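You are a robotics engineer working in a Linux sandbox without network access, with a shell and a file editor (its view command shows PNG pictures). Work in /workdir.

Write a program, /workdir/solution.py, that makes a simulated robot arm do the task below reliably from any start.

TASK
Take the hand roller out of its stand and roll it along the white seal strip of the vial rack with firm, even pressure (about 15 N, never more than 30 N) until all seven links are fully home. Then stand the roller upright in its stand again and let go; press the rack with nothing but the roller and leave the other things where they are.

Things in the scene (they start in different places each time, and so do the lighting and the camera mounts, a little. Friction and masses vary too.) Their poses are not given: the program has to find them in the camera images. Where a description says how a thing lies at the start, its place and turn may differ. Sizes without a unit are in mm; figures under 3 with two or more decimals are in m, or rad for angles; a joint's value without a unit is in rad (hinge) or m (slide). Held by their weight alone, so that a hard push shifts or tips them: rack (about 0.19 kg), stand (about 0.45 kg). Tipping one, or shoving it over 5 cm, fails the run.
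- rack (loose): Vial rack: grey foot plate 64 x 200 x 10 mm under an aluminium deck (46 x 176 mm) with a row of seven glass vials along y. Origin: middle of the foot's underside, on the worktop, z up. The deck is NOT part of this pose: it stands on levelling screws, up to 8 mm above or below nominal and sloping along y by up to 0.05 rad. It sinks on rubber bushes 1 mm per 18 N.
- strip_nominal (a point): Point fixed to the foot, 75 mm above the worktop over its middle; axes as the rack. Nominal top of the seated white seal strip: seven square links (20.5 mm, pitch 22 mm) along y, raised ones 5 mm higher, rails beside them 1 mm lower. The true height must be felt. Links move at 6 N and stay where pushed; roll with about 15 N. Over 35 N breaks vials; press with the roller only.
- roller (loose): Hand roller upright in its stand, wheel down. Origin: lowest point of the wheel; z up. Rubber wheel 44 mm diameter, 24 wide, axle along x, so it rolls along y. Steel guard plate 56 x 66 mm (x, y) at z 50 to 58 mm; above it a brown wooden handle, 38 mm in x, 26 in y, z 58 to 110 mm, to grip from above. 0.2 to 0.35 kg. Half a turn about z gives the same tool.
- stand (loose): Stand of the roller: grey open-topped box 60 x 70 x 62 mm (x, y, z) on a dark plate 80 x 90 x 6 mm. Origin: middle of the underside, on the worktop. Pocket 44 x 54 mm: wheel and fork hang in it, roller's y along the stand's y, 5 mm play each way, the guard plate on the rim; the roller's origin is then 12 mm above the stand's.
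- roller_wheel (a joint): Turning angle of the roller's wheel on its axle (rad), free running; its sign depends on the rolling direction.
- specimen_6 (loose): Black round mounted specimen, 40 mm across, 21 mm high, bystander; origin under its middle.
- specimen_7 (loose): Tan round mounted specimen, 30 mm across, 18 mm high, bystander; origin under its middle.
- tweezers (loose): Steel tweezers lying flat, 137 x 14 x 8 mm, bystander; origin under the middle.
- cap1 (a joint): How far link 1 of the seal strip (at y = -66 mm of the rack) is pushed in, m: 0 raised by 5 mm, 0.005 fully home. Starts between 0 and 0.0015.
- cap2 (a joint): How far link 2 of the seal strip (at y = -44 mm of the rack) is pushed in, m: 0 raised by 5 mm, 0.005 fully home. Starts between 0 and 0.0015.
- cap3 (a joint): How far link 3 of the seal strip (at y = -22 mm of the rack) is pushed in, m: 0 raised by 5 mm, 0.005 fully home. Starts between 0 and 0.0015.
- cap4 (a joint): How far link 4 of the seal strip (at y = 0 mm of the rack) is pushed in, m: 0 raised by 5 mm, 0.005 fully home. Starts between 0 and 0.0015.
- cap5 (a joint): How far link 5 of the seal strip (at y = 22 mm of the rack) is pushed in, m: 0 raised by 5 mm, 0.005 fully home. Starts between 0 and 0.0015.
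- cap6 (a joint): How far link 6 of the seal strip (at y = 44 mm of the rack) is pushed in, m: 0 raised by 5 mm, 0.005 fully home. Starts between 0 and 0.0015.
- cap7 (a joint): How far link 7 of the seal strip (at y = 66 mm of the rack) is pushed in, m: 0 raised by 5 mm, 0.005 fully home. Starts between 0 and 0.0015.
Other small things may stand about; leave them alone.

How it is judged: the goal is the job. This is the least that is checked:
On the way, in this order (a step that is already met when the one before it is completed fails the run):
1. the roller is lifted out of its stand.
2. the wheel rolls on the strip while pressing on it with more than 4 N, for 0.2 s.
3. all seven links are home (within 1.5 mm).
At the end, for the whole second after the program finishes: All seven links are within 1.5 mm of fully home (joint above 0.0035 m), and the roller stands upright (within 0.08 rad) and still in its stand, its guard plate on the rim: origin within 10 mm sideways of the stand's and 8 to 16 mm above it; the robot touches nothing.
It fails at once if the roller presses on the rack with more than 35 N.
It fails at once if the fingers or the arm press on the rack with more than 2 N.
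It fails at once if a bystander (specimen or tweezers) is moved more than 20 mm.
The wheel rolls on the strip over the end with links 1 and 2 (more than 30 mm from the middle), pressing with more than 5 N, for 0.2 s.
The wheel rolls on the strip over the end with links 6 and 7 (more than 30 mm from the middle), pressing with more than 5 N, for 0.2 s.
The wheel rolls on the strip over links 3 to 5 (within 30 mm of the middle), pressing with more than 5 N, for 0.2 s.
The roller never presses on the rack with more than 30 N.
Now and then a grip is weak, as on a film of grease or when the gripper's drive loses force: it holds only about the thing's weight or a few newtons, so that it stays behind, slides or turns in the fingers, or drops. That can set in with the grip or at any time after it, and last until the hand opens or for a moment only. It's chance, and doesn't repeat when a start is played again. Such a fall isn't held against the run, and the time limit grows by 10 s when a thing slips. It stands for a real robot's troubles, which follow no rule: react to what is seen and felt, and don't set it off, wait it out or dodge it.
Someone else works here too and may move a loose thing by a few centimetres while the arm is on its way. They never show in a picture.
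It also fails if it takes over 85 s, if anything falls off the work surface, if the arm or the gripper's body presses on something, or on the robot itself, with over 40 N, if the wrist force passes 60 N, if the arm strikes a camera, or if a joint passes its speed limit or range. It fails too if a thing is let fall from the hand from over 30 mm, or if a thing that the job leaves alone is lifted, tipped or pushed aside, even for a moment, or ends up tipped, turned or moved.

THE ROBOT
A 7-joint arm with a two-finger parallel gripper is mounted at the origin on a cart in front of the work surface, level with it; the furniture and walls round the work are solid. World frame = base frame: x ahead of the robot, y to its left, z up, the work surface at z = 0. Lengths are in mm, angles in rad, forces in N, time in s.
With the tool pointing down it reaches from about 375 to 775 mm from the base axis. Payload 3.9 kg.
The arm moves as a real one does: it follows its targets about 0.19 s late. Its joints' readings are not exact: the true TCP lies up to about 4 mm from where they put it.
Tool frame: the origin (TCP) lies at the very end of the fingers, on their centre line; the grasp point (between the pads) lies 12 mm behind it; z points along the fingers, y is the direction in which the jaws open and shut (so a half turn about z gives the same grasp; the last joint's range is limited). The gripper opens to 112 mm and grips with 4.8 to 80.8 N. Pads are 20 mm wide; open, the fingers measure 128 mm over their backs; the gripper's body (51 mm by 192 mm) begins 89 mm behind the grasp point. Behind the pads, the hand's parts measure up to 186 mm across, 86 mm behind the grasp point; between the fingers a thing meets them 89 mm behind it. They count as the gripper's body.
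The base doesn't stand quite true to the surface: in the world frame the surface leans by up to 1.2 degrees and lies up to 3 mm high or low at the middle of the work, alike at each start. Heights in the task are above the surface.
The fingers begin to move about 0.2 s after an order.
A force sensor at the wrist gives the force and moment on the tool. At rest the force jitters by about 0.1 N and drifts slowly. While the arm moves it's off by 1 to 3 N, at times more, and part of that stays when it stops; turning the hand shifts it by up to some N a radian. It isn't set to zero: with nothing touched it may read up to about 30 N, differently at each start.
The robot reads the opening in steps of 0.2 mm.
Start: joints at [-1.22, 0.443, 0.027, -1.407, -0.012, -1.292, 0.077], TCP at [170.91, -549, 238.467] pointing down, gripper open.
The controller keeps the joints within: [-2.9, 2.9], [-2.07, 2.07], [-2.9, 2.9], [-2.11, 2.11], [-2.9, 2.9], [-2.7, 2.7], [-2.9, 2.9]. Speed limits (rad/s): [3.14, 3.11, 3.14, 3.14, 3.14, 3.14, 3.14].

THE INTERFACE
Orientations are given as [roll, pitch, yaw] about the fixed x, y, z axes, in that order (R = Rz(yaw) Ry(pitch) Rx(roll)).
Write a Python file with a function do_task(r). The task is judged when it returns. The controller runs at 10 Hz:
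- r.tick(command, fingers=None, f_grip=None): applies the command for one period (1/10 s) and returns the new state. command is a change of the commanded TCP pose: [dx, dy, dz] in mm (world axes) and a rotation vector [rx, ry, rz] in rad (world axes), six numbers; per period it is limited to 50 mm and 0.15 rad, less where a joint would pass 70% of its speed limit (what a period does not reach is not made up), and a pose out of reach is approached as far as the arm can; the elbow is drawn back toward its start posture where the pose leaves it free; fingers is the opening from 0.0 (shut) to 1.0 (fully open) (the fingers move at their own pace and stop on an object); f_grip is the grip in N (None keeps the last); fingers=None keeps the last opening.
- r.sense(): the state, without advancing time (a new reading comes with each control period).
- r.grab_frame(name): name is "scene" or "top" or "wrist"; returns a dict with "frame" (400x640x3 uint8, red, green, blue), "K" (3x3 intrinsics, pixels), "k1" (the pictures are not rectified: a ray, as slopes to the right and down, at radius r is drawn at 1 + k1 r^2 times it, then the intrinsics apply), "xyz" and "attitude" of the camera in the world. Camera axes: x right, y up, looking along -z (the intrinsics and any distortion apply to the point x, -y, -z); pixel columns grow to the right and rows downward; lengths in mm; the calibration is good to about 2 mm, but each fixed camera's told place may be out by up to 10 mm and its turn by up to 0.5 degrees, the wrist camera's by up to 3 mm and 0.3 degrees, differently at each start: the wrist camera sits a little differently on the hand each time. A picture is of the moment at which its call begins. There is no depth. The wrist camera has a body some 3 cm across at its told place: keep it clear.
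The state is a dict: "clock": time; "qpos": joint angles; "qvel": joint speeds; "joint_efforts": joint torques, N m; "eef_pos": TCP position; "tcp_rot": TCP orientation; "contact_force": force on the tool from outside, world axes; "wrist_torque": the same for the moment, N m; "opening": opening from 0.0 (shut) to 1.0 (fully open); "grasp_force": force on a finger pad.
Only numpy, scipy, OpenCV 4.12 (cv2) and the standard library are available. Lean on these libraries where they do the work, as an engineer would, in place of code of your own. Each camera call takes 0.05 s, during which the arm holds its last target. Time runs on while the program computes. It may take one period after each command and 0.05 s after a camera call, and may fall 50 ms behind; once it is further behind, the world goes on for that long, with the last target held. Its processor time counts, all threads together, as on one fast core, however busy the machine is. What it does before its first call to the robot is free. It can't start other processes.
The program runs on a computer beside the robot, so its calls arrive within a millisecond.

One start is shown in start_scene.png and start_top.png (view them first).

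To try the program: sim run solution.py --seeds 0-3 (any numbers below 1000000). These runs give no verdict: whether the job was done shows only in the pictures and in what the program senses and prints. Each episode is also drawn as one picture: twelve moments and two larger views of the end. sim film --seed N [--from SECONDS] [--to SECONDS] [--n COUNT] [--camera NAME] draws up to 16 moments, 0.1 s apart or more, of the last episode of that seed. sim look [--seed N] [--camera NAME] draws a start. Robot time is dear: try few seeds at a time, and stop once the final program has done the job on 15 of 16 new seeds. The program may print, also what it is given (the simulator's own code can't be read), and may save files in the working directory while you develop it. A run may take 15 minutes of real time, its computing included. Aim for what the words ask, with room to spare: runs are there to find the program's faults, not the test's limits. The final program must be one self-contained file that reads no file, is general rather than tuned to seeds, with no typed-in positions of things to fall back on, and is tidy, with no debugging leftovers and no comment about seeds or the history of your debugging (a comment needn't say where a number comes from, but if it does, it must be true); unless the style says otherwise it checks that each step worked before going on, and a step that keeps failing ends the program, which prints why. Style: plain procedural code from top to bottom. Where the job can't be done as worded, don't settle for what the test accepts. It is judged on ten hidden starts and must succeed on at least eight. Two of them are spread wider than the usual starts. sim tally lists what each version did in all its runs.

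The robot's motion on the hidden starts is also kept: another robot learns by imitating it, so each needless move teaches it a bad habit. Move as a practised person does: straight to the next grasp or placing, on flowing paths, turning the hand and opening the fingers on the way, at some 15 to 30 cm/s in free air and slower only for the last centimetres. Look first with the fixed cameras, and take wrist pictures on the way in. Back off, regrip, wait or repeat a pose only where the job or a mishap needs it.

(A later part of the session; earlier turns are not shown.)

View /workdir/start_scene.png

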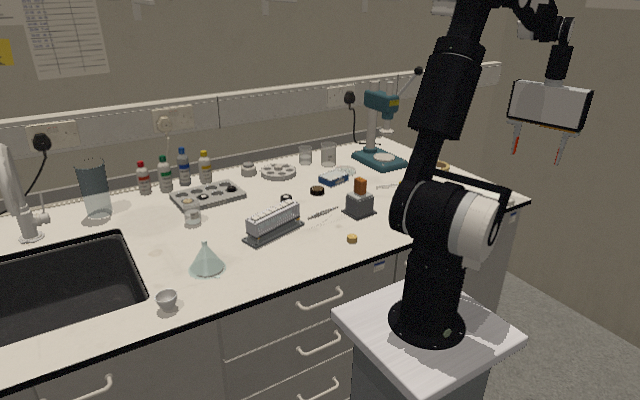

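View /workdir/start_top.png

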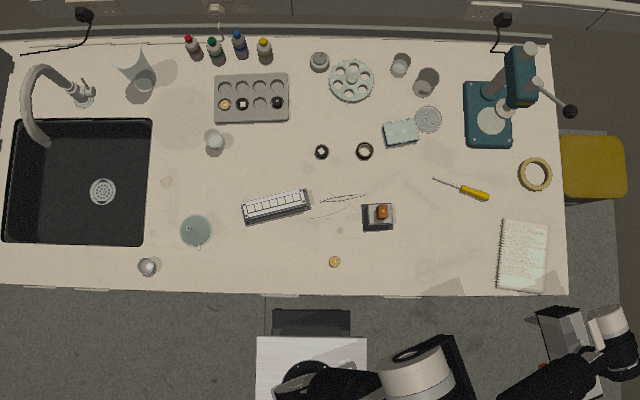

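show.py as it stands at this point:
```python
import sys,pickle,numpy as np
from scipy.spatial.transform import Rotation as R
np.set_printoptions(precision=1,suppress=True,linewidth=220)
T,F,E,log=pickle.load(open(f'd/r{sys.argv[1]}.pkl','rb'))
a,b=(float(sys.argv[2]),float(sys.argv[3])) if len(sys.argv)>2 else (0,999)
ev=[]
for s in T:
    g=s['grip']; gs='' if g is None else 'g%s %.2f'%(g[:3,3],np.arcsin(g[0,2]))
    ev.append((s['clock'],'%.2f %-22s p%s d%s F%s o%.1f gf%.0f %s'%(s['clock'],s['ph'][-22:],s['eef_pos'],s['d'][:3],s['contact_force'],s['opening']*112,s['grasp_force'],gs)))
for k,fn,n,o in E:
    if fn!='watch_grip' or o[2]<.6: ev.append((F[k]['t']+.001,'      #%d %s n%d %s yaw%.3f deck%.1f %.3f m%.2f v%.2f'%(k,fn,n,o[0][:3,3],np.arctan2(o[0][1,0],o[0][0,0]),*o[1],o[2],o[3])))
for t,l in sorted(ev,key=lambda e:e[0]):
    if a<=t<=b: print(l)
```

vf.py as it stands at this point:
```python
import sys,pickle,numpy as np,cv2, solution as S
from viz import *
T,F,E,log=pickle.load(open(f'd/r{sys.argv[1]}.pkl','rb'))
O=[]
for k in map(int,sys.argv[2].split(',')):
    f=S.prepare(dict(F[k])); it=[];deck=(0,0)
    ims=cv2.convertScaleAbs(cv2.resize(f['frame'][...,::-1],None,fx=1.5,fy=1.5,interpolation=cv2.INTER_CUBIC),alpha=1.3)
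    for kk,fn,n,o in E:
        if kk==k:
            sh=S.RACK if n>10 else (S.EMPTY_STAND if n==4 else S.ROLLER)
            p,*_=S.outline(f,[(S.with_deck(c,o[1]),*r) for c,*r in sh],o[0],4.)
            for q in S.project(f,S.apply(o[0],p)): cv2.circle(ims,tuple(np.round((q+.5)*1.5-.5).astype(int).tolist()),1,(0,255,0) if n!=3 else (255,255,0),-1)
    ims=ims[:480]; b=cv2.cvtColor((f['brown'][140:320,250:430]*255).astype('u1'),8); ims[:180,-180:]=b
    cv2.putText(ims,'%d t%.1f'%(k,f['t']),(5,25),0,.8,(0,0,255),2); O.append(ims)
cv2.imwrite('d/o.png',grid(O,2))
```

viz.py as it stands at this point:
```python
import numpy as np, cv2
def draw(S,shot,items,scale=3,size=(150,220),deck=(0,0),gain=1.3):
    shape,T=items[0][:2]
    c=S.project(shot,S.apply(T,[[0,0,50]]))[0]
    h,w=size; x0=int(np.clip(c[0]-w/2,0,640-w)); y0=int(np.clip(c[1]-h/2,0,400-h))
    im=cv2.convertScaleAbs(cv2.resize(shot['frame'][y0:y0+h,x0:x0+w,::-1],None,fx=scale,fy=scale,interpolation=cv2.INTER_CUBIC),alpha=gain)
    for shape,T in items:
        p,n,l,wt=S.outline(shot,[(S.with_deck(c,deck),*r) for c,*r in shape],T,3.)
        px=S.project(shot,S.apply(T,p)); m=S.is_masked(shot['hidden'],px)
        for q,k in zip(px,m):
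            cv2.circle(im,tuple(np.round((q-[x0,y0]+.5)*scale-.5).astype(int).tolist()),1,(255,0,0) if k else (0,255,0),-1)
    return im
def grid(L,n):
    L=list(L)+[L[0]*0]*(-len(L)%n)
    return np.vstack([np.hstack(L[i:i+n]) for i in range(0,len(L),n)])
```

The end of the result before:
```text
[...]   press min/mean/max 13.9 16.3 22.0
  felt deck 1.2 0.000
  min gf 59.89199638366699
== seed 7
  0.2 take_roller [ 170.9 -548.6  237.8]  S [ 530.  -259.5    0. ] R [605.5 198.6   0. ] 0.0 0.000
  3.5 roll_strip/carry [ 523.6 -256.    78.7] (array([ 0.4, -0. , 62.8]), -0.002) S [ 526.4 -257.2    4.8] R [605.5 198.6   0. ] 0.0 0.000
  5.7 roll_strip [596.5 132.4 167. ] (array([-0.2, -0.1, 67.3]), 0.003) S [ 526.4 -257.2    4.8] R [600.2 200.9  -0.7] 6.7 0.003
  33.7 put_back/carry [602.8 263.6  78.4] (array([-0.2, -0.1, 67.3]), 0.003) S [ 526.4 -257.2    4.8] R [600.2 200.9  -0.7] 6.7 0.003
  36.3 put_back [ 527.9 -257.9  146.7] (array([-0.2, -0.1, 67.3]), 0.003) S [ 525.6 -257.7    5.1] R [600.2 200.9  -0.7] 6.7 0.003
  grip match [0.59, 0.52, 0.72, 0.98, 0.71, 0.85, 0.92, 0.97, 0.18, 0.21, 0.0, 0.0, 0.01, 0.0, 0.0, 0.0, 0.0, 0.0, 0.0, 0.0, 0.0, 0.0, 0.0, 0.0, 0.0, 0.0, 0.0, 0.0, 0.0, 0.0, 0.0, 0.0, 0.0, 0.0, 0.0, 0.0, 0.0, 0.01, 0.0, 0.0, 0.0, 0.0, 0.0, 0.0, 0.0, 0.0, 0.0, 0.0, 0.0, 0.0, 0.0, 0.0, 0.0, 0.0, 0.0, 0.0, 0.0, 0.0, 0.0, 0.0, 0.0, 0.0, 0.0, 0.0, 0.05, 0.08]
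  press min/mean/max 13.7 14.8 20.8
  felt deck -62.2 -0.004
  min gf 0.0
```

```bash
cd /workdir; python3 show.py 7 3.2 5.2; python3 show.py 4 0 99 | grep -v '#' | awk 'NR>28' | cut -c1-140 | awk '!/gf60/ || NR%12==0';  python3 show.py 2 2.8 6; python3 vf.py 7 6,7,8,9,10,11; sim film --seed 7 --from 3.8 --to 5.4 --n 16
```

View /workdir/d/o.png

```text
3.28 take_roller            p[ 523.2 -255.9   78.4] d[0. 0. 0.] F[ 0.3 -5.6  1.3] o25.8 gf60 
      #6 fit_roller n2 [ 523.3 -255.5   15. ] yaw0.222 deck0.0 0.000 m0.85 v0.83
      #6 fit_roller n3 [ 523.6 -255.5   15.4] yaw0.222 deck0.0 0.000 m0.81 v0.87
      #7 fit_roller n2 [ 523.4 -255.9   15.3] yaw0.225 deck0.0 0.000 m0.92 v0.82
      #7 fit_roller n3 [ 523.6 -255.7   15.6] yaw0.225 deck0.0 0.000 m0.82 v0.87
3.48 roll_strip/carry       p[ 523.6 -256.    78.7] d[ 0.   0.  21.6] F[-0.2 -5.6 -0.4] o26.0 gf8 g[ 0.4 -0.  62.8] -0.00
3.58 roll_strip/carry       p[ 523.5 -255.5   83.5] d[ 0.  0. 24.] F[ 0.5 -5.2 -2.2] o26.0 gf8 g[ 0.4 -0.  62.8] -0.00
      #8 fit_roller n2 [ 523.  -255.3   16.4] yaw0.228 deck0.0 0.000 m0.97 v0.82
      #8 fit_roller n3 [ 523.1 -255.1   16.3] yaw0.228 deck0.0 0.000 m0.83 v0.88
3.73 roll_strip/carry       p[ 524.  -255.7  108.2] d[ 0.   0.  32.6] F[ 0.4 -5.5 -0.8] o26.0 gf8 g[-0.2 -0.1 67.3] 0.00
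3.83 roll_strip/carry       p[ 524.  -255.6  128.7] d[ 1.7  8.3 17.3] F[ 1.  -8.9  0.4] o23.7 gf0 g[-0.2 -0.1 67.3] 0.00
      #9 fit_roller n2 [ 522.1 -255.4   56.6] yaw0.226 deck0.0 0.000 m0.18 v0.84
      #9 fit_roller n3 [ 521.8 -255.7   55.8] yaw0.226 deck0.0 0.000 m0.21 v0.90
3.98 roll_strip/carry       p[ 526.3 -250.9  158.6] d[ 6.  29.  12.5] F[ 1.7 -7.6  1.4] o1.4 gf0 g[-0.2 -0.1 67.3] 0.00
4.08 roll_strip/carry       p[ 528.6 -237.8  170.8] d[ 5.2 25.2  0.8] F[-0.  -6.7  0.4] o0.5 gf0 g[-0.2 -0.1 67.3] 0.00
      #10 fit_roller n2 [ 533.6 -238.2  100.5] yaw0.143 deck0.0 0.000 m0.21 v0.84
      #10 fit_roller n3 [ 533.1 -238.2  100.3] yaw0.143 deck0.0 0.000 m0.19 v1.00
4.23 roll_strip/carry       p[ 536.6 -207.   181.4] d[ 8.5 41.  -3.5] F[ 0.4 -6.4  1. ] o0.5 gf0 g[-0.2 -0.1 67.3] 0.00
4.33 roll_strip/carry       p[ 542.9 -182.8  183.5] d[ 5.7 27.4 -1.2] F[ 1.3 -6.4  0.8] o0.5 gf0 g[-0.2 -0.1 67.3] 0.00
      #11 fit_roller n2 [ 543.1 -182.6  116.2] yaw0.012 deck0.0 0.000 m0.00 v0.84
      #11 fit_roller n3 [ 543.5 -183.2  116.3] yaw0.012 deck0.0 0.000 m0.08 v0.88
4.48 roll_strip/carry       p[ 550.3 -141.   181.8] d[ 8.5 41.1 -1.3] F[ 0.9 -6.2 -0.3] o0.5 gf0 g[-0.2 -0.1 67.3] 0.00
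4.58 roll_strip/carry       p[ 555.7 -114.7  180.9] d[ 5.7 27.4 -0.5] F[ 0.6 -5.8  0.2] o0.5 gf0 g[-0.2 -0.1 67.3] 0.00
      #12 fit_roller n2 [ 555.6 -114.2  113.7] yaw-0.028 deck0.0 0.000 m0.00 v0.84
      #12 fit_roller n3 [ 555.2 -114.4  113.6] yaw-0.028 deck0.0 0.000 m0.12 v0.88
      #12 locate n18 [599.8 204.8  -0.7] yaw-0.005 deck-6.5 0.022 m0.45 v1.00
      #12 locate n18 [599.2 204.2   0.7] yaw-0.034 deck1.5 0.005 m0.71 v1.00
4.73 roll_strip/carry       p[562.8 -74.7 180.8] d[ 8.5 41.1 -0.5] F[ 1.  -6.2  1.7] o0.5 gf0 g[-0.2 -0.1 67.3] 0.00
4.83 roll_strip/carry       p[567.2 -47.7 181.2] d[ 4.3 27.7 -0.2] F[-0.3 -6.5  0.8] o0.5 gf0 g[-0.2 -0.1 67.3] 0.00
      #13 fit_roller n2 [567.4 -47.3 114. ] yaw-0.039 deck0.0 0.000 m0.01 v0.84
      #13 fit_roller n3 [567.5 -47.2 114. ] yaw-0.039 deck0.0 0.000 m0.08 v0.88
      #13 locate n18 [599.4 202.8   1.5] yaw-0.030 deck2.4 0.017 m0.67 v1.00
4.98 roll_strip/carry       p[576.5  -5.1 181.9] d[ 6.5 41.5 -0.2] F[ 1.6 -5.1  1.8] o0.5 gf0 g[-0.2 -0.1 67.3] 0.00
5.08 roll_strip/carry       p[581.1  21.3 182. ] d[ 4.5 27.6 -0.1] F[ 0.5 -5.3  1.4] o0.5 gf0 g[-0.2 -0.1 67.3] 0.00
      #14 fit_roller n2 [581.6  21.8 114.7] yaw-0.042 deck0.0 0.000 m0.00 v0.84
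      #14 fit_roller n3 [581.4  21.9 115.1] yaw-0.042 deck0.0 0.000 m0.10 v0.88
      #14 locate n18 [599.1 202.   -0.3] yaw-0.020 deck4.3 0.014 m0.72 v1.00
4.72 roll_strip/carry       p[572.8 -76.2 180.5] d[ 7.8 23.7 -0.2] F[-5.7 -2.  -5.6] o25.8 gf60 g[ 2.3  0.3 66. ] -0.02
6.02 roll_strip             p[601.5  15.3 148.8] d[ 0.   0.  -1.2] F[-6.7 -1.1 -4.6] o25.8 gf60 g[ 2.4  0.3 65.8] -0.02
6.12 roll_strip             p[601.5  15.3 147.6] d[ 0.   0.  -1.2] F[-6.9 -1.2 -4.7] o25.8 gf22 g[ 2.4  0.3 65.8] -0.02
7.27 roll_strip             p[601.   14.2 139.9] d[ 0.   0.  -0.2] F[-8.2 -2.8  4.7] o25.8 gf60 g[ 0.8  0.3 67.5] 0.01
8.62 roll_strip             p[609.9  34.3 139.3] d[1.5 3.5 0. ] F[-9.  -5.6 12.5] o25.8 gf60 g[ 0.9  0.3 67.6] 0.01
9.92 roll_strip             p[623.2  64.7 139.5] d[1.  2.3 0. ] F[-7.7 -1.6  9.8] o25.8 gf60 g[ 1.   0.3 67.5] 0.01
11.22 roll_strip             p[635.9  93.4 139.6] d[ 1.   2.3 -0. ] F[-7.8 -1.1 10.4] o25.6 gf60 g[ 0.9  0.3 67.7] 0.01
12.57 roll_strip             p[649.1 123.3 139.5] d[1.  2.3 0. ] F[-7.6 -2.6 10. ] o25.8 gf60 g[ 0.9  0.3 67.6] 0.01
14.02 put_back/carry         p[615.8  26.5 179. ] d[-13.  -39.9  -0. ] F[-7.7 -1.  -3.2] o25.6 gf60 g[ 0.7  0.3 67.7] 0.01
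15.47 put_back               p[ 518.1 -280.9  153.5] d[ 0.  0. -8.] F[-7.4 -0.7 -4.9] o25.6 gf60 g[ 0.6  0.3 68.2] 0.01
16.67 put_back               p[ 515.7 -281.9   82.4] d[ 0.   0.  -0.6] F[-6.3 -1.1 -4.7] o25.6 gf60 g[ 0.6  0.3 68.2] 0.01
17.57 put_back               p[ 515.6 -282.6   77.8] d[0. 0. 0.] F[-6.7 -0.9 -2.1] o33.4 gf0 
17.67 put_back               p[ 515.2 -282.5   77.3] d[0. 0. 0.] F[-6.3 -0.8 -2.4] o45.2 gf0 
17.77 put_back               p[ 515.4 -282.1   77.2] d[0.  0.  9.6] F[-6.2 -0.9 -2.4] o55.6 gf0 
17.87 put_back               p[ 514.  -281.1   77.3] d[ 0.   0.  19.2] F[-6.6 -1.1 -3.9] o57.8 gf0 
17.97 put_back               p[ 511.9 -279.9   86.4] d[ 0.   0.  23.1] F[-6.7 -0.7 -3.7] o58.0 gf0 
18.07 put_back               p[ 513.4 -280.7  105.4] d[ 0.   0.  17.1] F[-6.1 -1.1 -2.1] o58.0 gf0 
18.17 put_back               p[ 514.2 -281.1  124.8] d[ 0.   0.  11.1] F[-5.7 -1.4 -2. ] o58.0 gf0 
18.27 put_back               p[ 514.6 -281.2  140.5] d[0.  0.  4.8] F[-6.8 -1.6 -2.8] o58.0 gf0 
2.82 take_roller            p[ 545.  -101.2  119.3] d[  0.4   0.2 -21. ] F[ -1.5  -2.2 -10.9] o58.0 gf0 
2.92 take_roller            p[ 546.4 -100.1  103.2] d[-0.5 -0.8 -5.4] F[ -0.3  -1.2 -10.1] o58.0 gf0 
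3.02 take_roller            p[ 545.9 -100.2   90. ] d[0. 0. 0.] F[ -0.1  -2.  -10.4] o58.0 gf0 
3.12 take_roller            p[ 545.  -101.6   82.7] d[0. 0. 0.] F[ -0.1  -1.7 -10.1] o58.0 gf0 
3.22 take_roller            p[ 544.7 -103.2   79.8] d[0. 0. 0.] F[-0.2 -2.8 -9.7] o58.0 gf0 
3.32 take_roller            p[ 543.8 -102.8   78.2] d[0. 0. 0.] F[-0.1 -2.3 -9.3] o58.0 gf0 
3.42 take_roller            p[ 542.7 -102.4   77.1] d[0. 0. 0.] F[ 0.1 -1.9 -9.6] o58.0 gf0 
3.52 take_roller            p[ 541.5 -102.1   76.1] d[0. 0. 0.] F[ 0.2 -1.8 -9.4] o50.2 gf0 
3.62 take_roller            p[ 541.8 -102.    76.1] d[0. 0. 0.] F[-0.3 -2.3 -9.3] o38.4 gf0 
3.72 take_roller            p[ 542.6 -102.    76.4] d[0. 0. 0.] F[  0.3  -0.6 -10.5] o26.0 gf2 
3.82 take_roller            p[ 542.9 -102.1   76.4] d[0. 0. 0.] F[ -0.6  -1.9 -10.9] o25.8 gf60 
      #6 fit_roller n2 [ 543.4 -103.2   13.8] yaw-0.249 deck0.0 0.000 m0.93 v0.83
      #6 fit_roller n3 [ 543.8 -103.3   13.7] yaw-0.249 deck0.0 0.000 m0.83 v0.87
      #7 fit_roller n2 [ 543.5 -103.2   12.6] yaw-0.250 deck0.0 0.000 m1.00 v0.82
      #7 fit_roller n3 [ 543.9 -103.3   13.2] yaw-0.251 deck0.0 0.000 m0.83 v0.87
      #7 locate n18 [541.2  91.8   0.2] yaw-0.310 deck-0.4 -0.002 m0.37 v0.42
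      #7 locate n18 [545.1  83.1   1.3] yaw-0.313 deck0.7 -0.000 m0.69 v0.51
4.02 roll_strip/carry       p[ 543.6 -102.1   76.7] d[ 0.   0.  21.6] F[ -0.7  -2.  -13. ] o25.8 gf60 g[ 1.3  0.9 63.1] -0.01
4.12 roll_strip/carry       p[ 543.2 -101.7   81.8] d[ 0.  0. 24.] F[ -0.9  -2.3 -14.2] o25.8 gf60 g[ 1.3  0.9 63.1] -0.01
      #8 fit_roller n2 [ 543.5 -102.5   18.1] yaw-0.252 deck0.0 0.000 m1.00 v0.82
      #8 fit_roller n3 [ 543.9 -102.6   18.6] yaw-0.252 deck0.0 0.000 m0.83 v0.87
      #8 locate n18 [541.9  92.4   0.6] yaw-0.311 deck0.5 0.001 m0.37 v0.48
      #8 locate n18 [545.2  83.1   1.7] yaw-0.310 deck1.0 -0.001 m0.61 v0.56
4.27 roll_strip/carry       p[ 544.1 -102.1  106.6] d[ 0.   0.  31.8] F[  1.1  -1.8 -13.1] o25.8 gf60 g[ 1.2  0.8 63.2] -0.01
4.37 roll_strip/carry       p[ 543.9 -101.9  126.8] d[-1.3  8.4 16.8] F[ -1.6  -2.1 -12.7] o25.8 gf60 g[ 1.2  0.8 63.2] -0.01
      #9 fit_roller n2 [ 544.2 -102.8   62.9] yaw-0.255 deck0.0 0.000 m1.00 v0.82
      #9 fit_roller n3 [ 544.4 -102.8   63.6] yaw-0.255 deck0.0 0.000 m0.83 v0.87
      #9 locate n18 [544.8  82.7   1.8] yaw-0.309 deck9.1 -0.014 m0.70 v0.90
4.52 roll_strip/carry       p[544.4 -96.7 156. ] d[-4.5 29.4 11.9] F[ -0.7  -3.2 -10.1] o25.8 gf60 g[ 1.   0.8 63.2] -0.01
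4.62 roll_strip/carry       p[541.9 -83.5 167.6] d[-4.  25.5  0.4] F[ -0.   -4.3 -10.4] o25.8 gf60 g[ 1.   0.8 63.2] -0.01
      #10 fit_roller n2 [541.9 -84.6 103.7] yaw-0.294 deck0.0 0.000 m1.00 v0.82
      #10 fit_roller n3 [542.  -84.5 104.4] yaw-0.294 deck0.0 0.000 m0.86 v0.87
      #10 locate n18 [545.   83.1   0. ] yaw-0.304 deck11.7 -0.020 m0.63 v0.98
4.77 roll_strip/carry       p[541.4 -51.9 179.1] d[-5.3 33.6 -4.2] F[  1.3  -1.9 -11.1] o25.8 gf60 g[ 0.9  0.8 63.2] -0.01
4.87 roll_strip/carry       p[536.4 -30.2 179.3] d[-2.  14.8 -1.8] F[  0.1  -1.7 -12.2] o25.8 gf60 g[ 0.9  0.8 63.2] -0.01
      #11 fit_roller n2 [536.4 -31.2 115.6] yaw-0.309 deck0.0 0.000 m1.00 v0.82
      #11 fit_roller n3 [536.7 -31.2 116.3] yaw-0.309 deck0.0 0.000 m0.89 v0.87
      #11 locate n18 [545.3  82.4  -1.2] yaw-0.303 deck14.9 -0.036 m0.66 v0.74
5.02 roll_strip/carry       p[530.7  -1.4 176.8] d[-1.7 11.  -8.1] F[ -0.7  -1.2 -12.7] o25.6 gf60 g[ 1.   0.7 63. ] -0.01
5.12 roll_strip/carry       p[528.4  10.7 173.1] d[ 0.4 -0.5 -1.4] F[ -0.3  -2.  -13.2] o25.6 gf60 g[ 1.   0.7 63. ] -0.01
5.22 roll_strip             p[526.7  17.4 170.2] d[ 0.   0.  -1.2] F[ -0.6  -1.3 -13.3] o25.6 gf60 g[ 1.   0.7 63. ] -0.01
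5.32 roll_strip             p[526.3  19.  169. ] d[ 0.   0.  -1.2] F[ -0.1  -1.6 -12.8] o25.8 gf60 g[ 1.   0.7 63. ] -0.01
5.42 roll_strip             p[526.2  19.2 168.5] d[ 0.   0.  -1.2] F[ -0.7  -1.7 -12.2] o25.8 gf60 g[ 1.   0.7 63. ] -0.01
5.52 roll_strip             p[526.3  19.5 168.2] d[ 0.   0.  -1.2] F[ -0.8  -1.9 -11.7] o25.8 gf60 g[ 1.   0.7 63. ] -0.01
5.62 roll_strip             p[526.2  19.7 166.8] d[ 0.   0.  -1.2] F[ -0.4  -1.9 -12. ] o25.8 gf60 g[ 1.   0.7 63. ] -0.01
5.72 roll_strip             p[525.9  19.8 164.5] d[ 0.   0.  -1.2] F[  0.1  -2.3 -12.1] o25.8 gf60 g[ 1.   0.7 63. ] -0.01
5.82 roll_strip             p[525.6  19.9 162.4] d[ 0.   0.  -1.2] F[ -0.2  -2.  -12.5] o25.8 gf60 g[ 1.   0.7 63. ] -0.01
5.92 roll_strip             p[525.5  20.  160.8] d[ 0.   0.  -1.2] F[ -0.5  -2.1 -12.3] o25.8 gf60 g[ 1.   0.7 63. ] -0.01
picture: /workdir/pics/part_0_7.png
```

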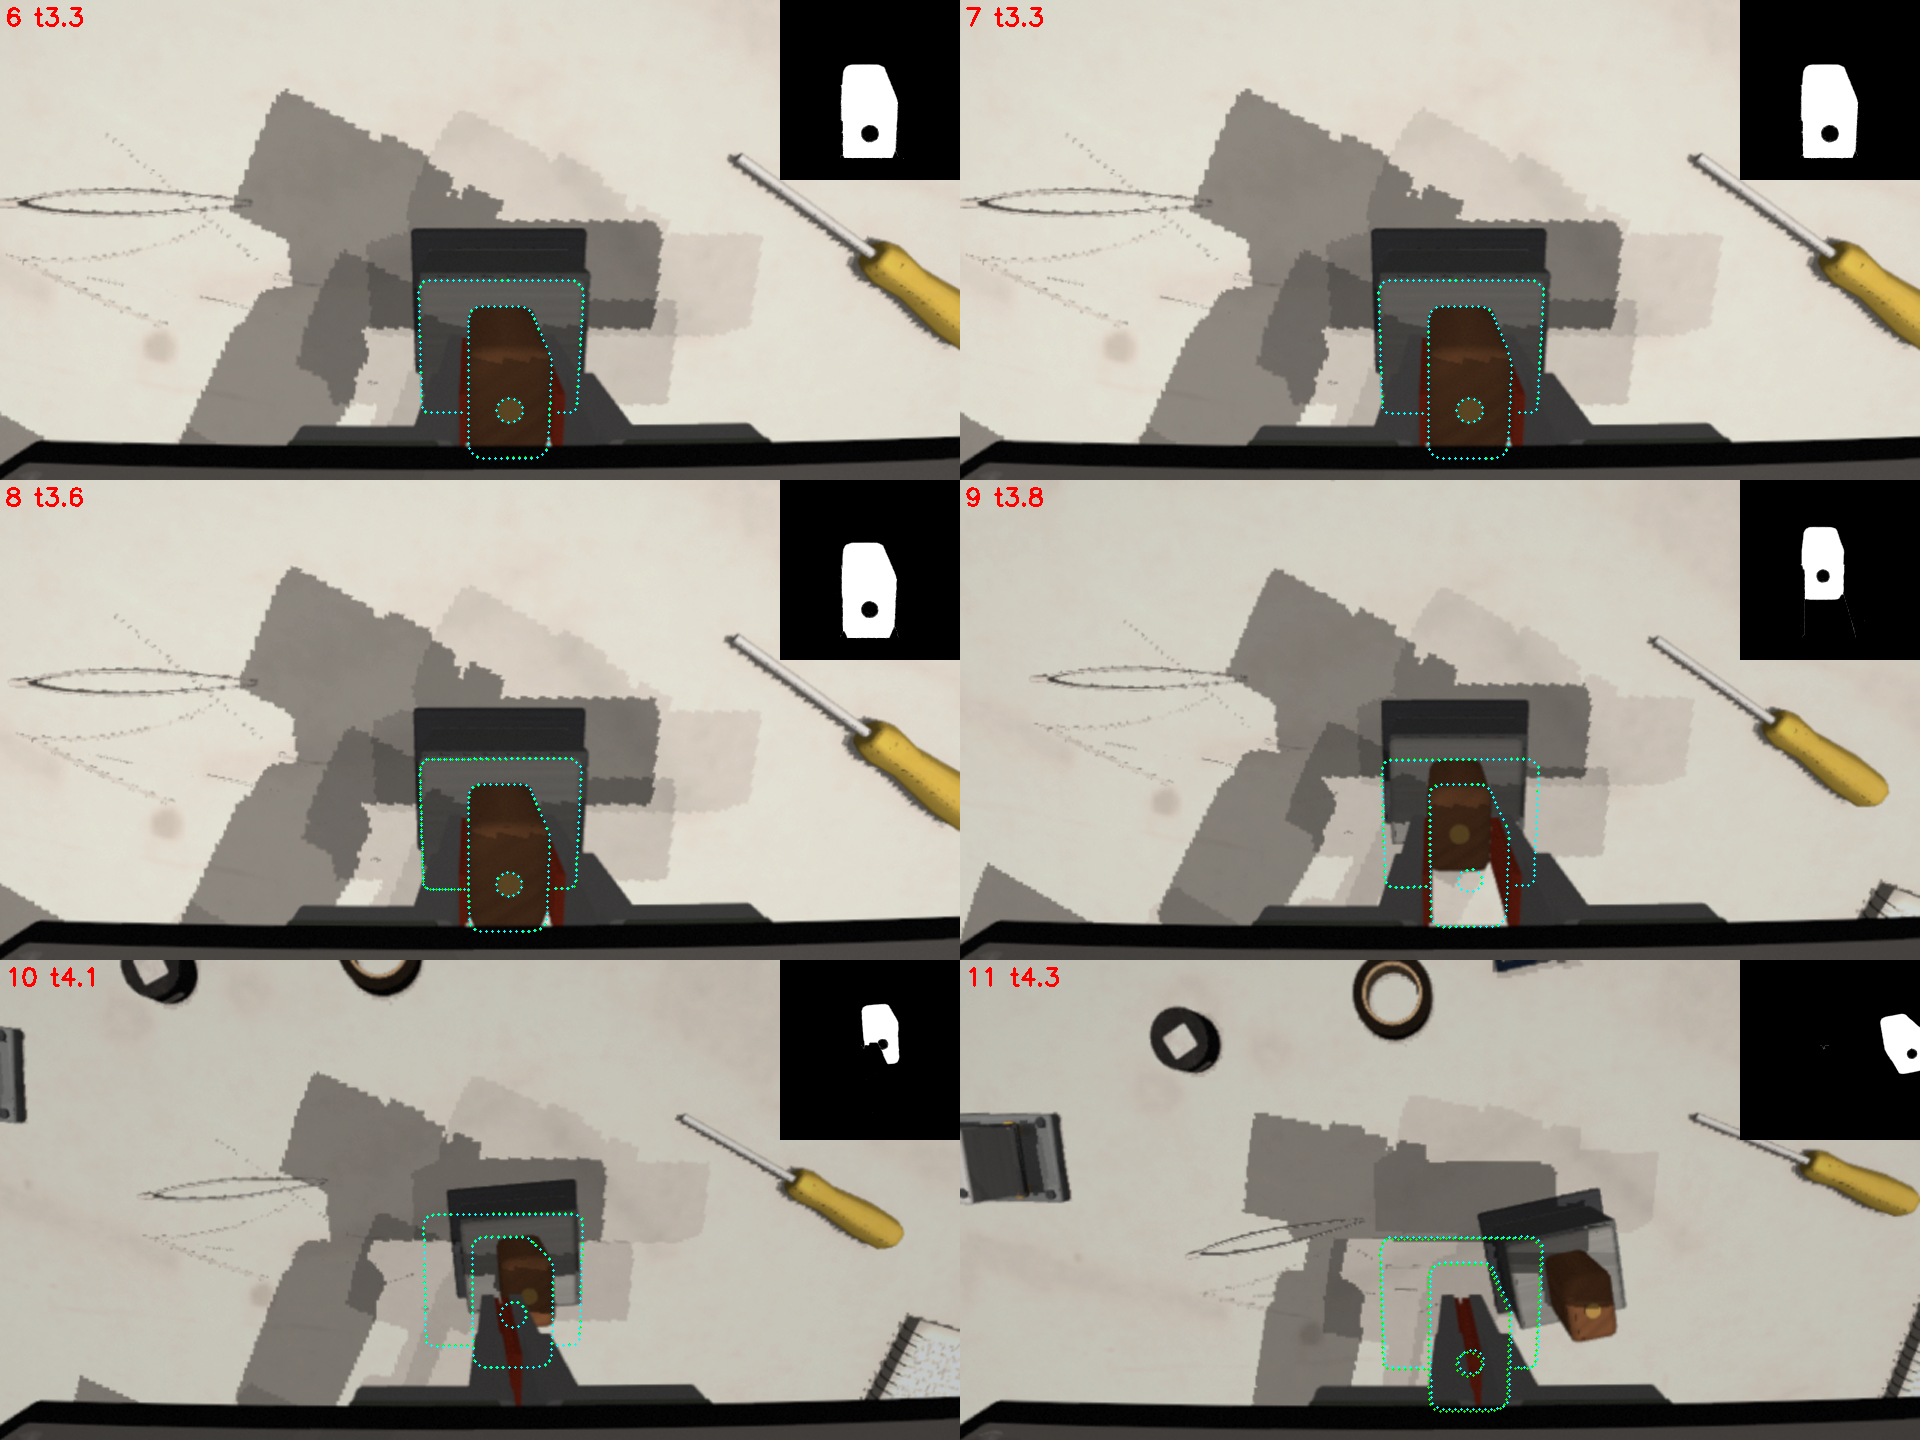

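```bash
cd /workdir; python3 show.py 4 6.0 7.3 | cut -c1-140; cat > t3.py <<'E'
import sys,pickle,numpy as np,cv2, solution as S
np.set_printoptions(precision=1,suppress=True,linewidth=220)
for sd,felt in ((2,(7.3,-.005)),(3,(7.2,-.02)),(4,(.5,.004)),(5,(5.7,-.03)),(6,(1.2,0))):
    T,F,E,log=pickle.load(open(f'd/r{sd}.pkl','rb'))
    ks=[(k,o) for k,fn,n,o in E if n==18 and k>0 and o[3]>.7 and o[2]>.55]
    R=[s for s in T if s['ph']=='roll_strip'][0]['rack']; print(sd,'felt top',R[2,3]+felt[0],felt[1])
    for k,o in ks[-4:]:
        f=S.prepare(dict(F[k])); f['hidden'][296:]=1; f['hidden'][175:,275:400]=1
        out=[]
        for nm,sh in(('links',S.RACK[:7]),('screws',S.RACK[7:11]),('deck',S.RACK[11:12]),('foot',[(c,l,0) for c,l,w in S.RACK[:13]]+S.RACK[13:])):
            P=o[0]@(S.pose([0,0,o[1][0]],(o[1][1],0,0)) if nm!='foot' else np.eye(4))
            for _ in range(3): P,_,m,v=S.fit(f,sh,P,[9,9,9,.05,0,.1],reaches=(4,2,2))
            out.append('%s z%.1f s%.3f m%.2f'%(nm,P[2,3],P[2,1],m))
        print('  ',k,'dist %.0f'%(f['xyz']-R[:3,3])[1],'all %.1f %.3f'%(o[0][2,3]+o[1][0],o[1][1]),*out,sep=' | ')
E
python3 t3.py; python3 - <<'E'
import pickle,cv2,numpy as np,solution as S
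from viz import *
O=[]
for sd in (2,4,6):
    T,F,E,log=pickle.load(open(f'd/r{sd}.pkl','rb'))
    k,o=[(k,o) for k,fn,n,o in E if n==18 and k>0 and o[3]>.7 and o[2]>.55][-1]
    O.append(draw(S,S.prepare(dict(F[k])),[(S.RACK,o[0])],5,(110,300),o[1]))
cv2.imwrite('d/o.png',grid(O,1))
E
```

View /workdir/d/o.png

```text
6.02 roll_strip             p[601.5  15.3 148.8] d[ 0.   0.  -1.2] F[-6.7 -1.1 -4.6] o25.8 gf60 g[ 2.4  0.3 65.8] -0.02
6.12 roll_strip             p[601.5  15.3 147.6] d[ 0.   0.  -1.2] F[-6.9 -1.2 -4.7] o25.8 gf22 g[ 2.4  0.3 65.8] -0.02
6.22 roll_strip             p[601.4  15.4 146.3] d[ 0.   0.  -1.2] F[-6.4 -1.1 -4.7] o25.6 gf60 g[ 2.4  0.3 65.8] -0.02
6.32 roll_strip             p[601.4  15.4 145.1] d[ 0.   0.  -1.2] F[-6.9 -1.5 -4.5] o25.6 gf60 g[ 2.4  0.3 65.8] -0.02
6.42 roll_strip             p[601.5  15.4 144. ] d[ 0.   0.  -1.2] F[-7.2 -1.6 -1.2] o25.6 gf60 g[ 2.4  0.3 65.8] -0.02
6.52 roll_strip             p[601.6  15.4 143.4] d[ 0.   0.  -0.4] F[-8.  -0.8  1.6] o25.6 gf60 g[ 2.4  0.3 65.8] -0.02
6.62 roll_strip             p[601.6  15.5 142.6] d[ 0.   0.  -0.3] F[-8.  -0.8  1.6] o25.6 gf60 g[ 2.4  0.3 65.8] -0.02
6.72 roll_strip             p[601.6  15.5 141.8] d[ 0.   0.  -0.3] F[-7.7 -1.1  1.2] o25.6 gf60 g[ 2.4  0.3 65.8] -0.02
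6.82 roll_strip             p[601.5  15.3 141.2] d[ 0.   0.  -0.3] F[-7.8 -1.3  2.3] o25.8 gf60 g[ 2.4  0.3 65.8] -0.02
      #15 fit_roller n2 [601.   14.8  73. ] yaw-0.403 deck0.0 0.000 m1.00 v0.84
      #15 fit_roller n3 [601.1  14.8  73.7] yaw-0.403 deck0.0 0.000 m0.85 v0.92
6.97 roll_strip             p[601.3  14.9 140.7] d[ 0.   0.  -0.3] F[-7.9 -2.1  3.4] o25.8 gf60 g[ 0.8  0.3 67.5] 0.01
7.07 roll_strip             p[601.2  14.7 140.5] d[ 0.   0.  -0.3] F[-8.3 -2.5  3.9] o25.8 gf60 g[ 0.8  0.3 67.5] 0.01
7.17 roll_strip             p[601.1  14.5 140.2] d[ 0.   0.  -0.2] F[-8.2 -2.7  4.2] o25.8 gf60 g[ 0.8  0.3 67.5] 0.01
7.27 roll_strip             p[601.   14.2 139.9] d[ 0.   0.  -0.2] F[-8.2 -2.8  4.7] o25.8 gf60 g[ 0.8  0.3 67.5] 0.01
2 felt top 6.106872259962644 -0.005
   | 9 | dist -190 | all 10.9 -0.014 | links z4.3 s0.013 m0.76 | screws z10.9 s-0.014 m0.00 | deck z5.4 s-0.019 m0.76 | foot z5.4 s-0.025 m0.80
   | 10 | dist -174 | all 11.7 -0.020 | links z6.7 s-0.007 m0.62 | screws z4.6 s0.028 m0.97 | deck z5.6 s-0.005 m0.56 | foot z6.9 s-0.040 m0.86
   | 11 | dist -122 | all 13.7 -0.036 | links z9.8 s-0.037 m0.66 | screws z5.5 s-0.067 m1.00 | deck z8.6 s-0.038 m0.54 | foot z-3.7 s0.000 m0.89
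3 felt top 3.4715724382850373 -0.02
   | 8 | dist 200 | all 2.1 -0.014 | links z2.6 s-0.051 m0.84 | screws z2.1 s-0.014 m0.00 | deck z-1.0 s-0.012 m0.83 | foot z-2.2 s0.002 m0.86
   | 9 | dist 200 | all 2.7 -0.016 | links z2.0 s-0.050 m0.82 | screws z0.4 s-0.023 m1.00 | deck z-2.5 s-0.013 m0.84 | foot z-2.2 s0.005 m0.84
   | 10 | dist 194 | all 3.6 -0.021 | links z2.0 s-0.035 m0.77 | screws z2.2 s-0.040 m0.97 | deck z-1.8 s-0.063 m0.79 | foot z4.5 s-0.015 m0.91
   | 11 | dist 153 | all 3.4 -0.020 | links z1.0 s-0.025 m0.70 | screws z-0.2 s-0.021 m0.94 | deck z-2.9 s-0.009 m0.65 | foot z-1.0 s-0.006 m0.95
4 felt top -2.3730549711653395 0.004
   | 11 | dist -298 | all 0.8 0.004 | links z1.8 s0.019 m0.71 | screws z-6.4 s0.009 m1.00 | deck z-1.8 s-0.001 m0.61 | foot z-3.1 s-0.027 m0.93
   | 12 | dist -235 | all 1.3 0.007 | links z0.6 s0.012 m0.71 | screws z-3.4 s0.028 m1.00 | deck z-1.9 s0.012 m0.62 | foot z2.9 s-0.022 m0.94
   | 13 | dist -169 | all 2.2 0.003 | links z1.6 s0.002 m0.70 | screws z-2.4 s0.033 m1.00 | deck z-1.5 s0.012 m0.61 | foot z4.3 s-0.015 m0.92
   | 14 | dist -110 | all 4.2 -0.010 | links z-1.6 s0.004 m0.66 | screws z-3.3 s-0.023 m1.00 | deck z-3.5 s0.023 m0.70 | foot z2.8 s0.007 m0.90
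5 felt top 5.768231224957999 -0.03
   | 14 | dist 286 | all 2.8 -0.004 | links z2.8 s-0.059 m0.90 | screws z2.8 s-0.010 m1.00 | deck z3.1 s-0.014 m0.94 | foot z6.9 s0.001 m0.95
   | 15 | dist 218 | all 5.2 -0.037 | links z1.1 s-0.084 m0.98 | screws z2.6 s-0.038 m1.00 | deck z-1.9 s-0.030 m0.97 | foot z5.5 s0.021 m0.94
   | 16 | dist 151 | all 5.9 -0.049 | links z2.1 s-0.077 m0.89 | screws z3.9 s-0.067 m1.00 | deck z5.7 s-0.037 m0.82 | foot z6.6 s0.019 m0.91
   | 17 | dist 91 | all 7.8 -0.040 | links z5.3 s-0.046 m0.86 | screws z7.5 s-0.046 m1.00 | deck z4.8 s-0.049 m0.76 | foot z7.3 s0.025 m0.94
6 felt top -0.3817999505851477 0
   | 12 | dist 146 | all 2.4 0.007 | links z1.4 s0.005 m0.71 | screws z-1.4 s-0.012 m0.75 | deck z-4.7 s-0.015 m0.61 | foot z0.3 s-0.006 m0.98
```

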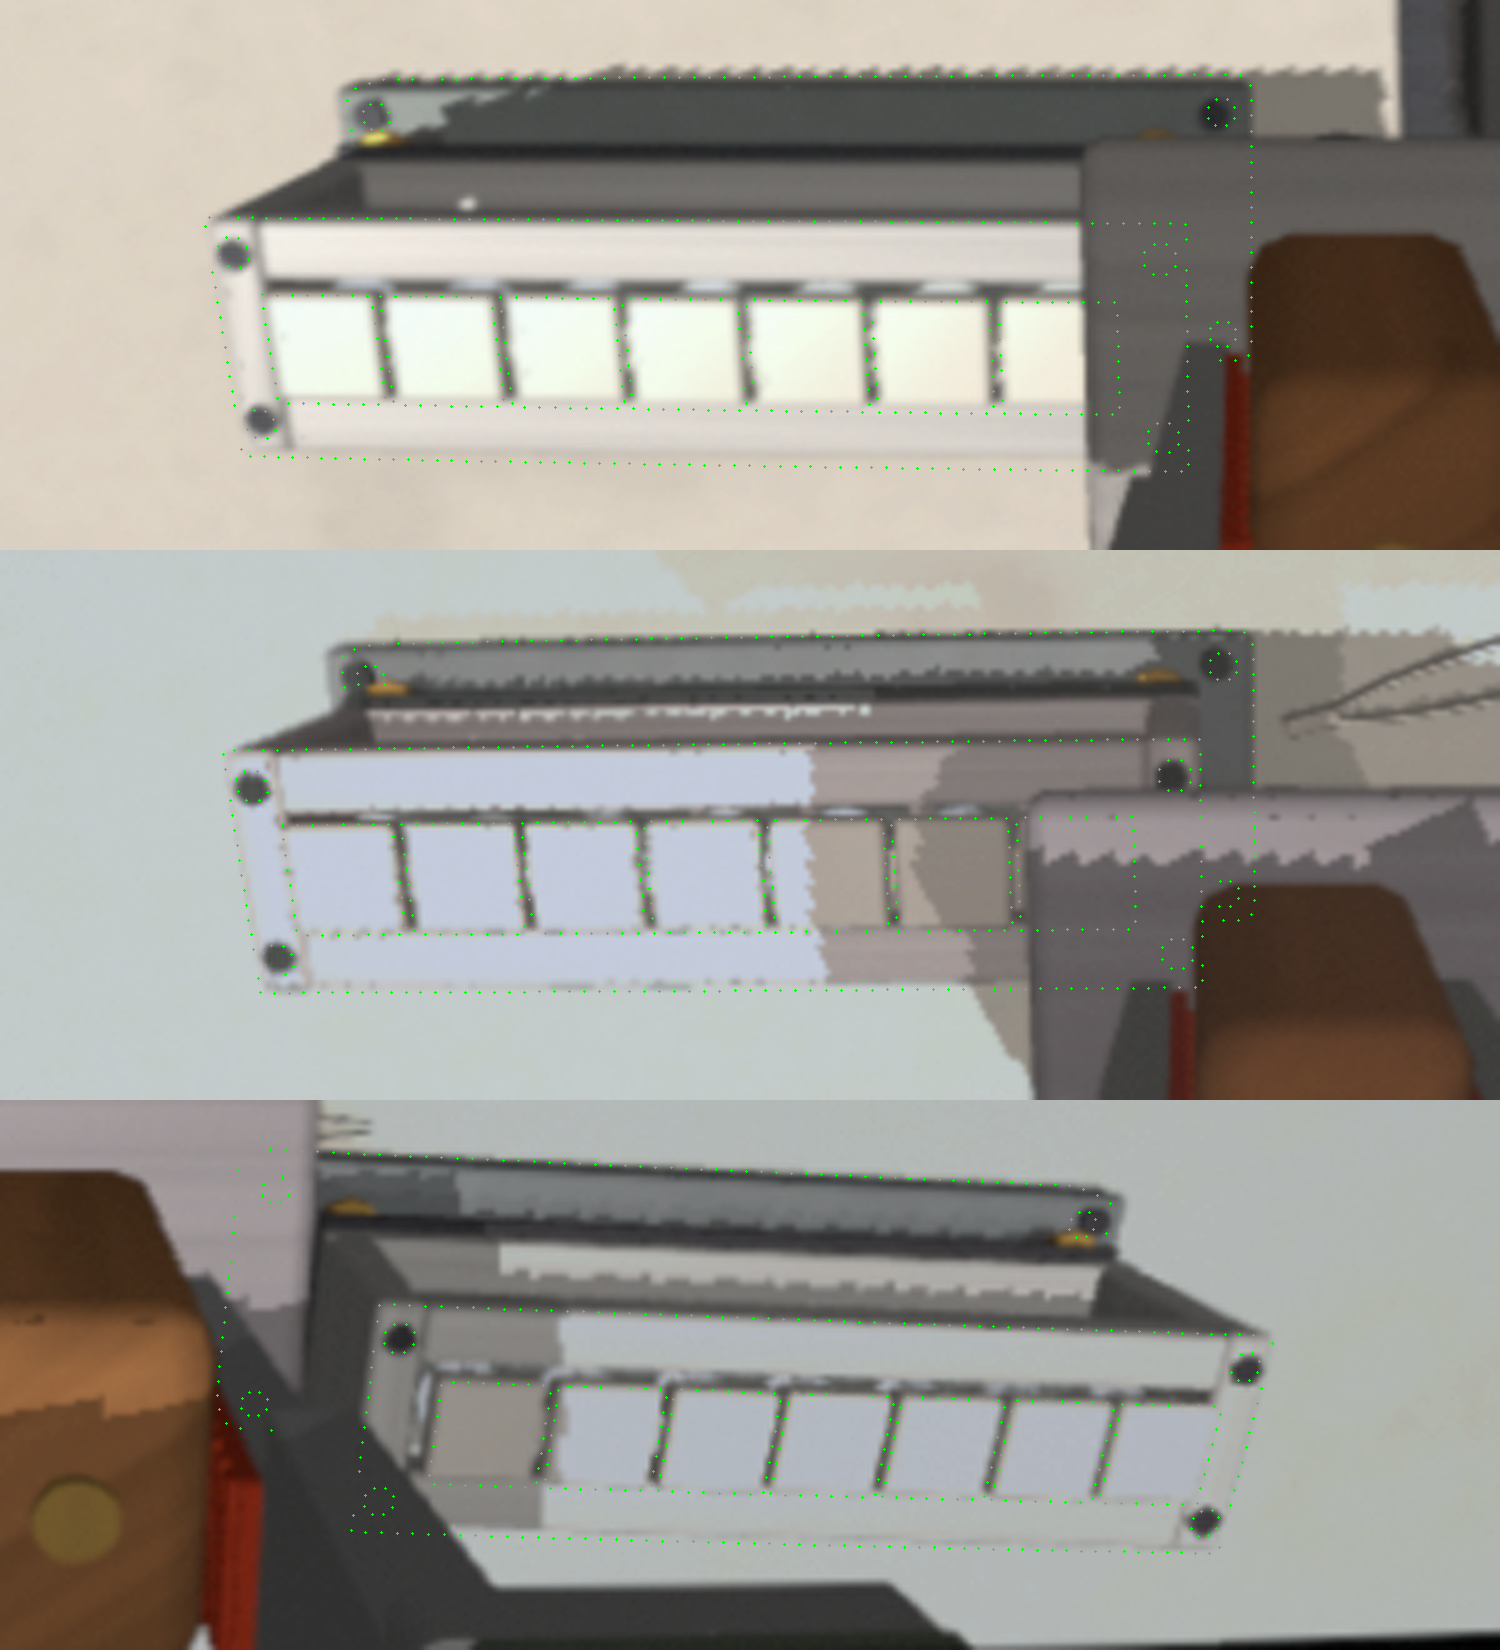

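```bash
cd /workdir; cat > t4.py <<'E'
import pickle,numpy as np, solution as S
from scipy.spatial.transform import Rotation as R
np.set_printoptions(precision=2,suppress=True,linewidth=220)
D=[s for k in range(1,8) for s in pickle.load(open(f'd/r{k}.pkl','rb'))[0]]
A=[];b=[];err=[]
for s in D:
    q=s['qpos']; M=np.eye(3); cols=[np.eye(3)[:,2:]]
    for i,(ax,sg) in enumerate(zip('zyzyzyz',(1,1,1,-1,1,-1,1))):
        M=M@R.from_euler(ax,sg*q[i]).as_matrix()
        if i in (0,): cols.append(M[:,:1])
        if i in (2,4): cols.append(M[:,[0,2]])
        if i==6: cols.append(M)
    err.append(R.from_matrix(M.T@R.from_euler('xyz',s['tcp_rot']).as_matrix()).as_euler('xyz'))
    A.append(np.hstack(cols)); b.append(s['eef_pos'])
err=np.array(err); print(err[::200], np.abs(err).std(0))
A=np.vstack(A);b=np.hstack(b);x=np.linalg.lstsq(A,b,rcond=None)[0];print(x,np.abs(A@x-b).max())
for sd,felt in ((2,(7.3,-.005)),(3,(7.2,-.02)),(4,(.5,.004)),(5,(5.7,-.03)),(6,(1.2,0))):
    T,F,E,log=pickle.load(open(f'd/r{sd}.pkl','rb'))
    ks={k:o for k,fn,n,o in E if n==18 and k>0 and o[3]>.55 and o[2]>.5}
    Rk=[s for s in T if s['ph']=='roll_strip'][0]['rack']; print(sd,'felt top %.1f'%(Rk[2,3]+felt[0]),felt[1])
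    for sl in ([5,5,2.5,0.01,.015,.1,3,.02],[5,5,2.5,0.005,.03,.1,3,.02]):
      deck=np.zeros(2);P=None;out=[]
      for k,o in ks.items():
        f=S.prepare(dict(F[k])); f['hidden'][296:]=1; f['hidden'][175:,275:400]=1
        P=S.upright(o[0]) if P is None or np.linalg.norm(P[:2,3]-o[0][:2,3])>6 else P
        P,deck,m,v=S.fit(f,S.RACK,P,sl,deck); out.append('%.1f %.3f t%.3f'%(P[2,3]+deck[0],deck[1]+P[2,1],P[2,0]))
      print('   ',*out,sep=' | ')
E
python3 t4.py
```

```text
[[ 0.    0.    3.14]
 [-0.    0.    3.14]
 [-0.    0.    3.14]
 [-0.   -0.    3.14]
 [ 0.   -0.    3.14]
 [ 0.    0.    3.14]
 [ 0.    0.    3.14]] [0. 0. 0.]
[351.34  17.48 -10.82 482.21   5.56 379.34  -4.69 -34.45 446.64] 43.74525903054382
2 felt top 6.1 -0.005
    | 3.2 -0.013 t0.010 | 10.3 -0.012 t0.026 | 9.8 -0.010 t0.030 | 9.2 -0.015 t0.032
    | 2.8 -0.011 t0.015 | 10.0 -0.016 t0.030 | 9.9 -0.010 t0.031 | 9.3 -0.013 t0.032
3 felt top 3.5 -0.02
    | 2.2 -0.010 t0.015 | 2.3 -0.008 t0.016 | 4.0 -0.013 t0.023 | 4.5 -0.019 t0.025 | 2.9 -0.025 t0.028 | 2.0 -0.024 t0.028
    | 2.0 -0.007 t0.021 | 2.3 -0.007 t0.019 | 3.9 -0.010 t0.028 | 4.5 -0.017 t0.029 | 3.0 -0.024 t0.030 | 2.1 -0.023 t0.029
4 felt top -2.4 0.004
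    | 0.2 0.004 t0.020 | 0.8 0.011 t0.022 | 1.3 0.009 t0.024 | 0.2 0.008 t0.028
    | -0.0 0.002 t0.024 | 0.8 0.011 t0.024 | 1.3 0.009 t0.025 | 0.2 0.008 t0.028
5 felt top 5.8 -0.03
    | 4.3 -0.006 t0.007 | 6.8 -0.035 t0.018 | 7.2 -0.044 t0.033 | 7.5 -0.042 t0.036
    | 4.5 -0.007 t0.008 | 7.0 -0.035 t0.020 | 7.2 -0.044 t0.034 | 7.5 -0.042 t0.037
6 felt top -0.4 0
    | 0.3 -0.005 t0.015 | -0.9 -0.008 t0.023
    | -0.1 -0.006 t0.020 | -1.6 -0.010 t0.026
```

```bash
cd /workdir; python3 - <<'E'
s=open('t4.py').read()
s=s[:s.index('for sd,felt')].replace("if i in (0,): cols.append(M[:,:1])","if i in (0,1,3,5): cols.append(M[:,:2] if i else M[:,:1])").replace("M[:,[0,2]]","M")
exec(s)
print(np.linalg.svd(A)[1])
Q=np.array([s['qpos'] for s in D]);print(Q.min(0),Q.max(0))
for s in D[:200:10]: print(s['qpos'],s['eef_pos'],s['tcp_rot'])
E
```

```text
[[ 0.    0.    3.14]
 [-0.    0.    3.14]
 [-0.    0.    3.14]
 [-0.   -0.    3.14]
 [ 0.   -0.    3.14]
 [ 0.    0.    3.14]
 [ 0.    0.    3.14]] [0. 0. 0.]
[276.63  -0.     0.    76.4   -0.   -34.35 465.62   0.   -34.36  -0.   -23.15 386.9    0.   -23.15   0.    -0.   351.41] 1.9326762412674725e-12
[88.52 87.54 80.91 12.23 12.12  6.67  5.94  4.21  3.61  3.12  2.75  1.58  0.94  0.65  0.52  0.    0.  ]
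[-1.22  0.   -0.13 -2.1  -0.2  -1.44 -0.73] [ 0.48  0.75  0.37 -1.14  0.05 -0.82  0.95]
[-1.22  0.44  0.03 -1.41 -0.01 -1.29  0.08] [ 170.81 -548.48  237.83] [-3.14  0.   -1.27]
[-0.91  0.16  0.14 -1.87 -0.02 -1.11 -0.2 ] [ 279.5  -333.2   212.49] [-3.14 -0.   -0.56]
[-0.37  0.12  0.32 -2.   -0.05 -1.02  0.04] [406.6  -76.3  182.73] [ 3.14 -0.   -0.07]
[ 0.02  0.43  0.3  -1.89 -0.17 -0.84  0.45] [498.24  85.41  83.49] [ 3.14 -0.   -0.05]
[ 0.09  0.39  0.2  -1.8  -0.09 -0.97  0.37] [500.51  85.1  130.35] [ 3.14  0.01 -0.04]
[-0.21  0.61  0.17 -1.33 -0.15 -1.4  -0.19] [ 564.55 -122.07  170.69] [3.14 0.2  0.17]
[-0.19  0.61  0.13 -1.37 -0.12 -1.34 -0.21] [ 564.08 -122.71  159.76] [3.14 0.17 0.17]
[-0.17  0.62  0.1  -1.37 -0.11 -1.32 -0.22] [ 563.55 -121.97  149.23] [3.14 0.17 0.17]
[-0.17  0.63  0.08 -1.36 -0.1  -1.32 -0.25] [ 566.08 -131.64  147.99] [3.14 0.17 0.18]
[-0.21  0.66  0.07 -1.32 -0.1  -1.34 -0.3 ] [ 571.66 -157.97  148.54] [3.14 0.17 0.18]
[-0.24  0.68  0.06 -1.27 -0.1  -1.35 -0.34] [ 576.98 -184.09  148.82] [-3.14  0.17  0.18]
[-0.28  0.71  0.06 -1.22 -0.11 -1.37 -0.38] [ 581.97 -210.17  148.98] [-3.14  0.17  0.18]
[-0.32  0.74  0.06 -1.17 -0.12 -1.39 -0.41] [ 586.45 -240.36  149.12] [3.14 0.17 0.17]
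[-0.28  0.6   0.03 -1.3  -0.05 -1.31 -0.27] [ 572.08 -205.57  183.33] [3.13 0.08 0.03]
[ 0.21  0.38  0.02 -1.71 -0.01 -1.05  0.27] [505.33  78.39 163.54] [-3.14  0.   -0.03]
[ 0.23  0.49  0.01 -1.78 -0.   -0.89  0.26] [504.7   82.71  88.82] [ 3.14  0.01 -0.02]
[ 0.24  0.5  -0.01 -1.79  0.01 -0.86  0.26] [505.45  83.04  78.18] [ 3.14  0.01 -0.02]
[-1.19  0.42  0.04 -1.46 -0.02 -1.27  0.03] [ 186.29 -529.03  233.98] [-3.14  0.   -1.18]
[-0.81  0.27  0.2  -1.76 -0.06 -1.11 -0.19] [ 365.22 -325.42  199.51] [-3.14 -0.   -0.4 ]
[-0.31  0.47  0.26 -1.7  -0.14 -0.98  0.26] [ 545.04 -101.18  119.27] [-3.14 -0.01 -0.25]
```

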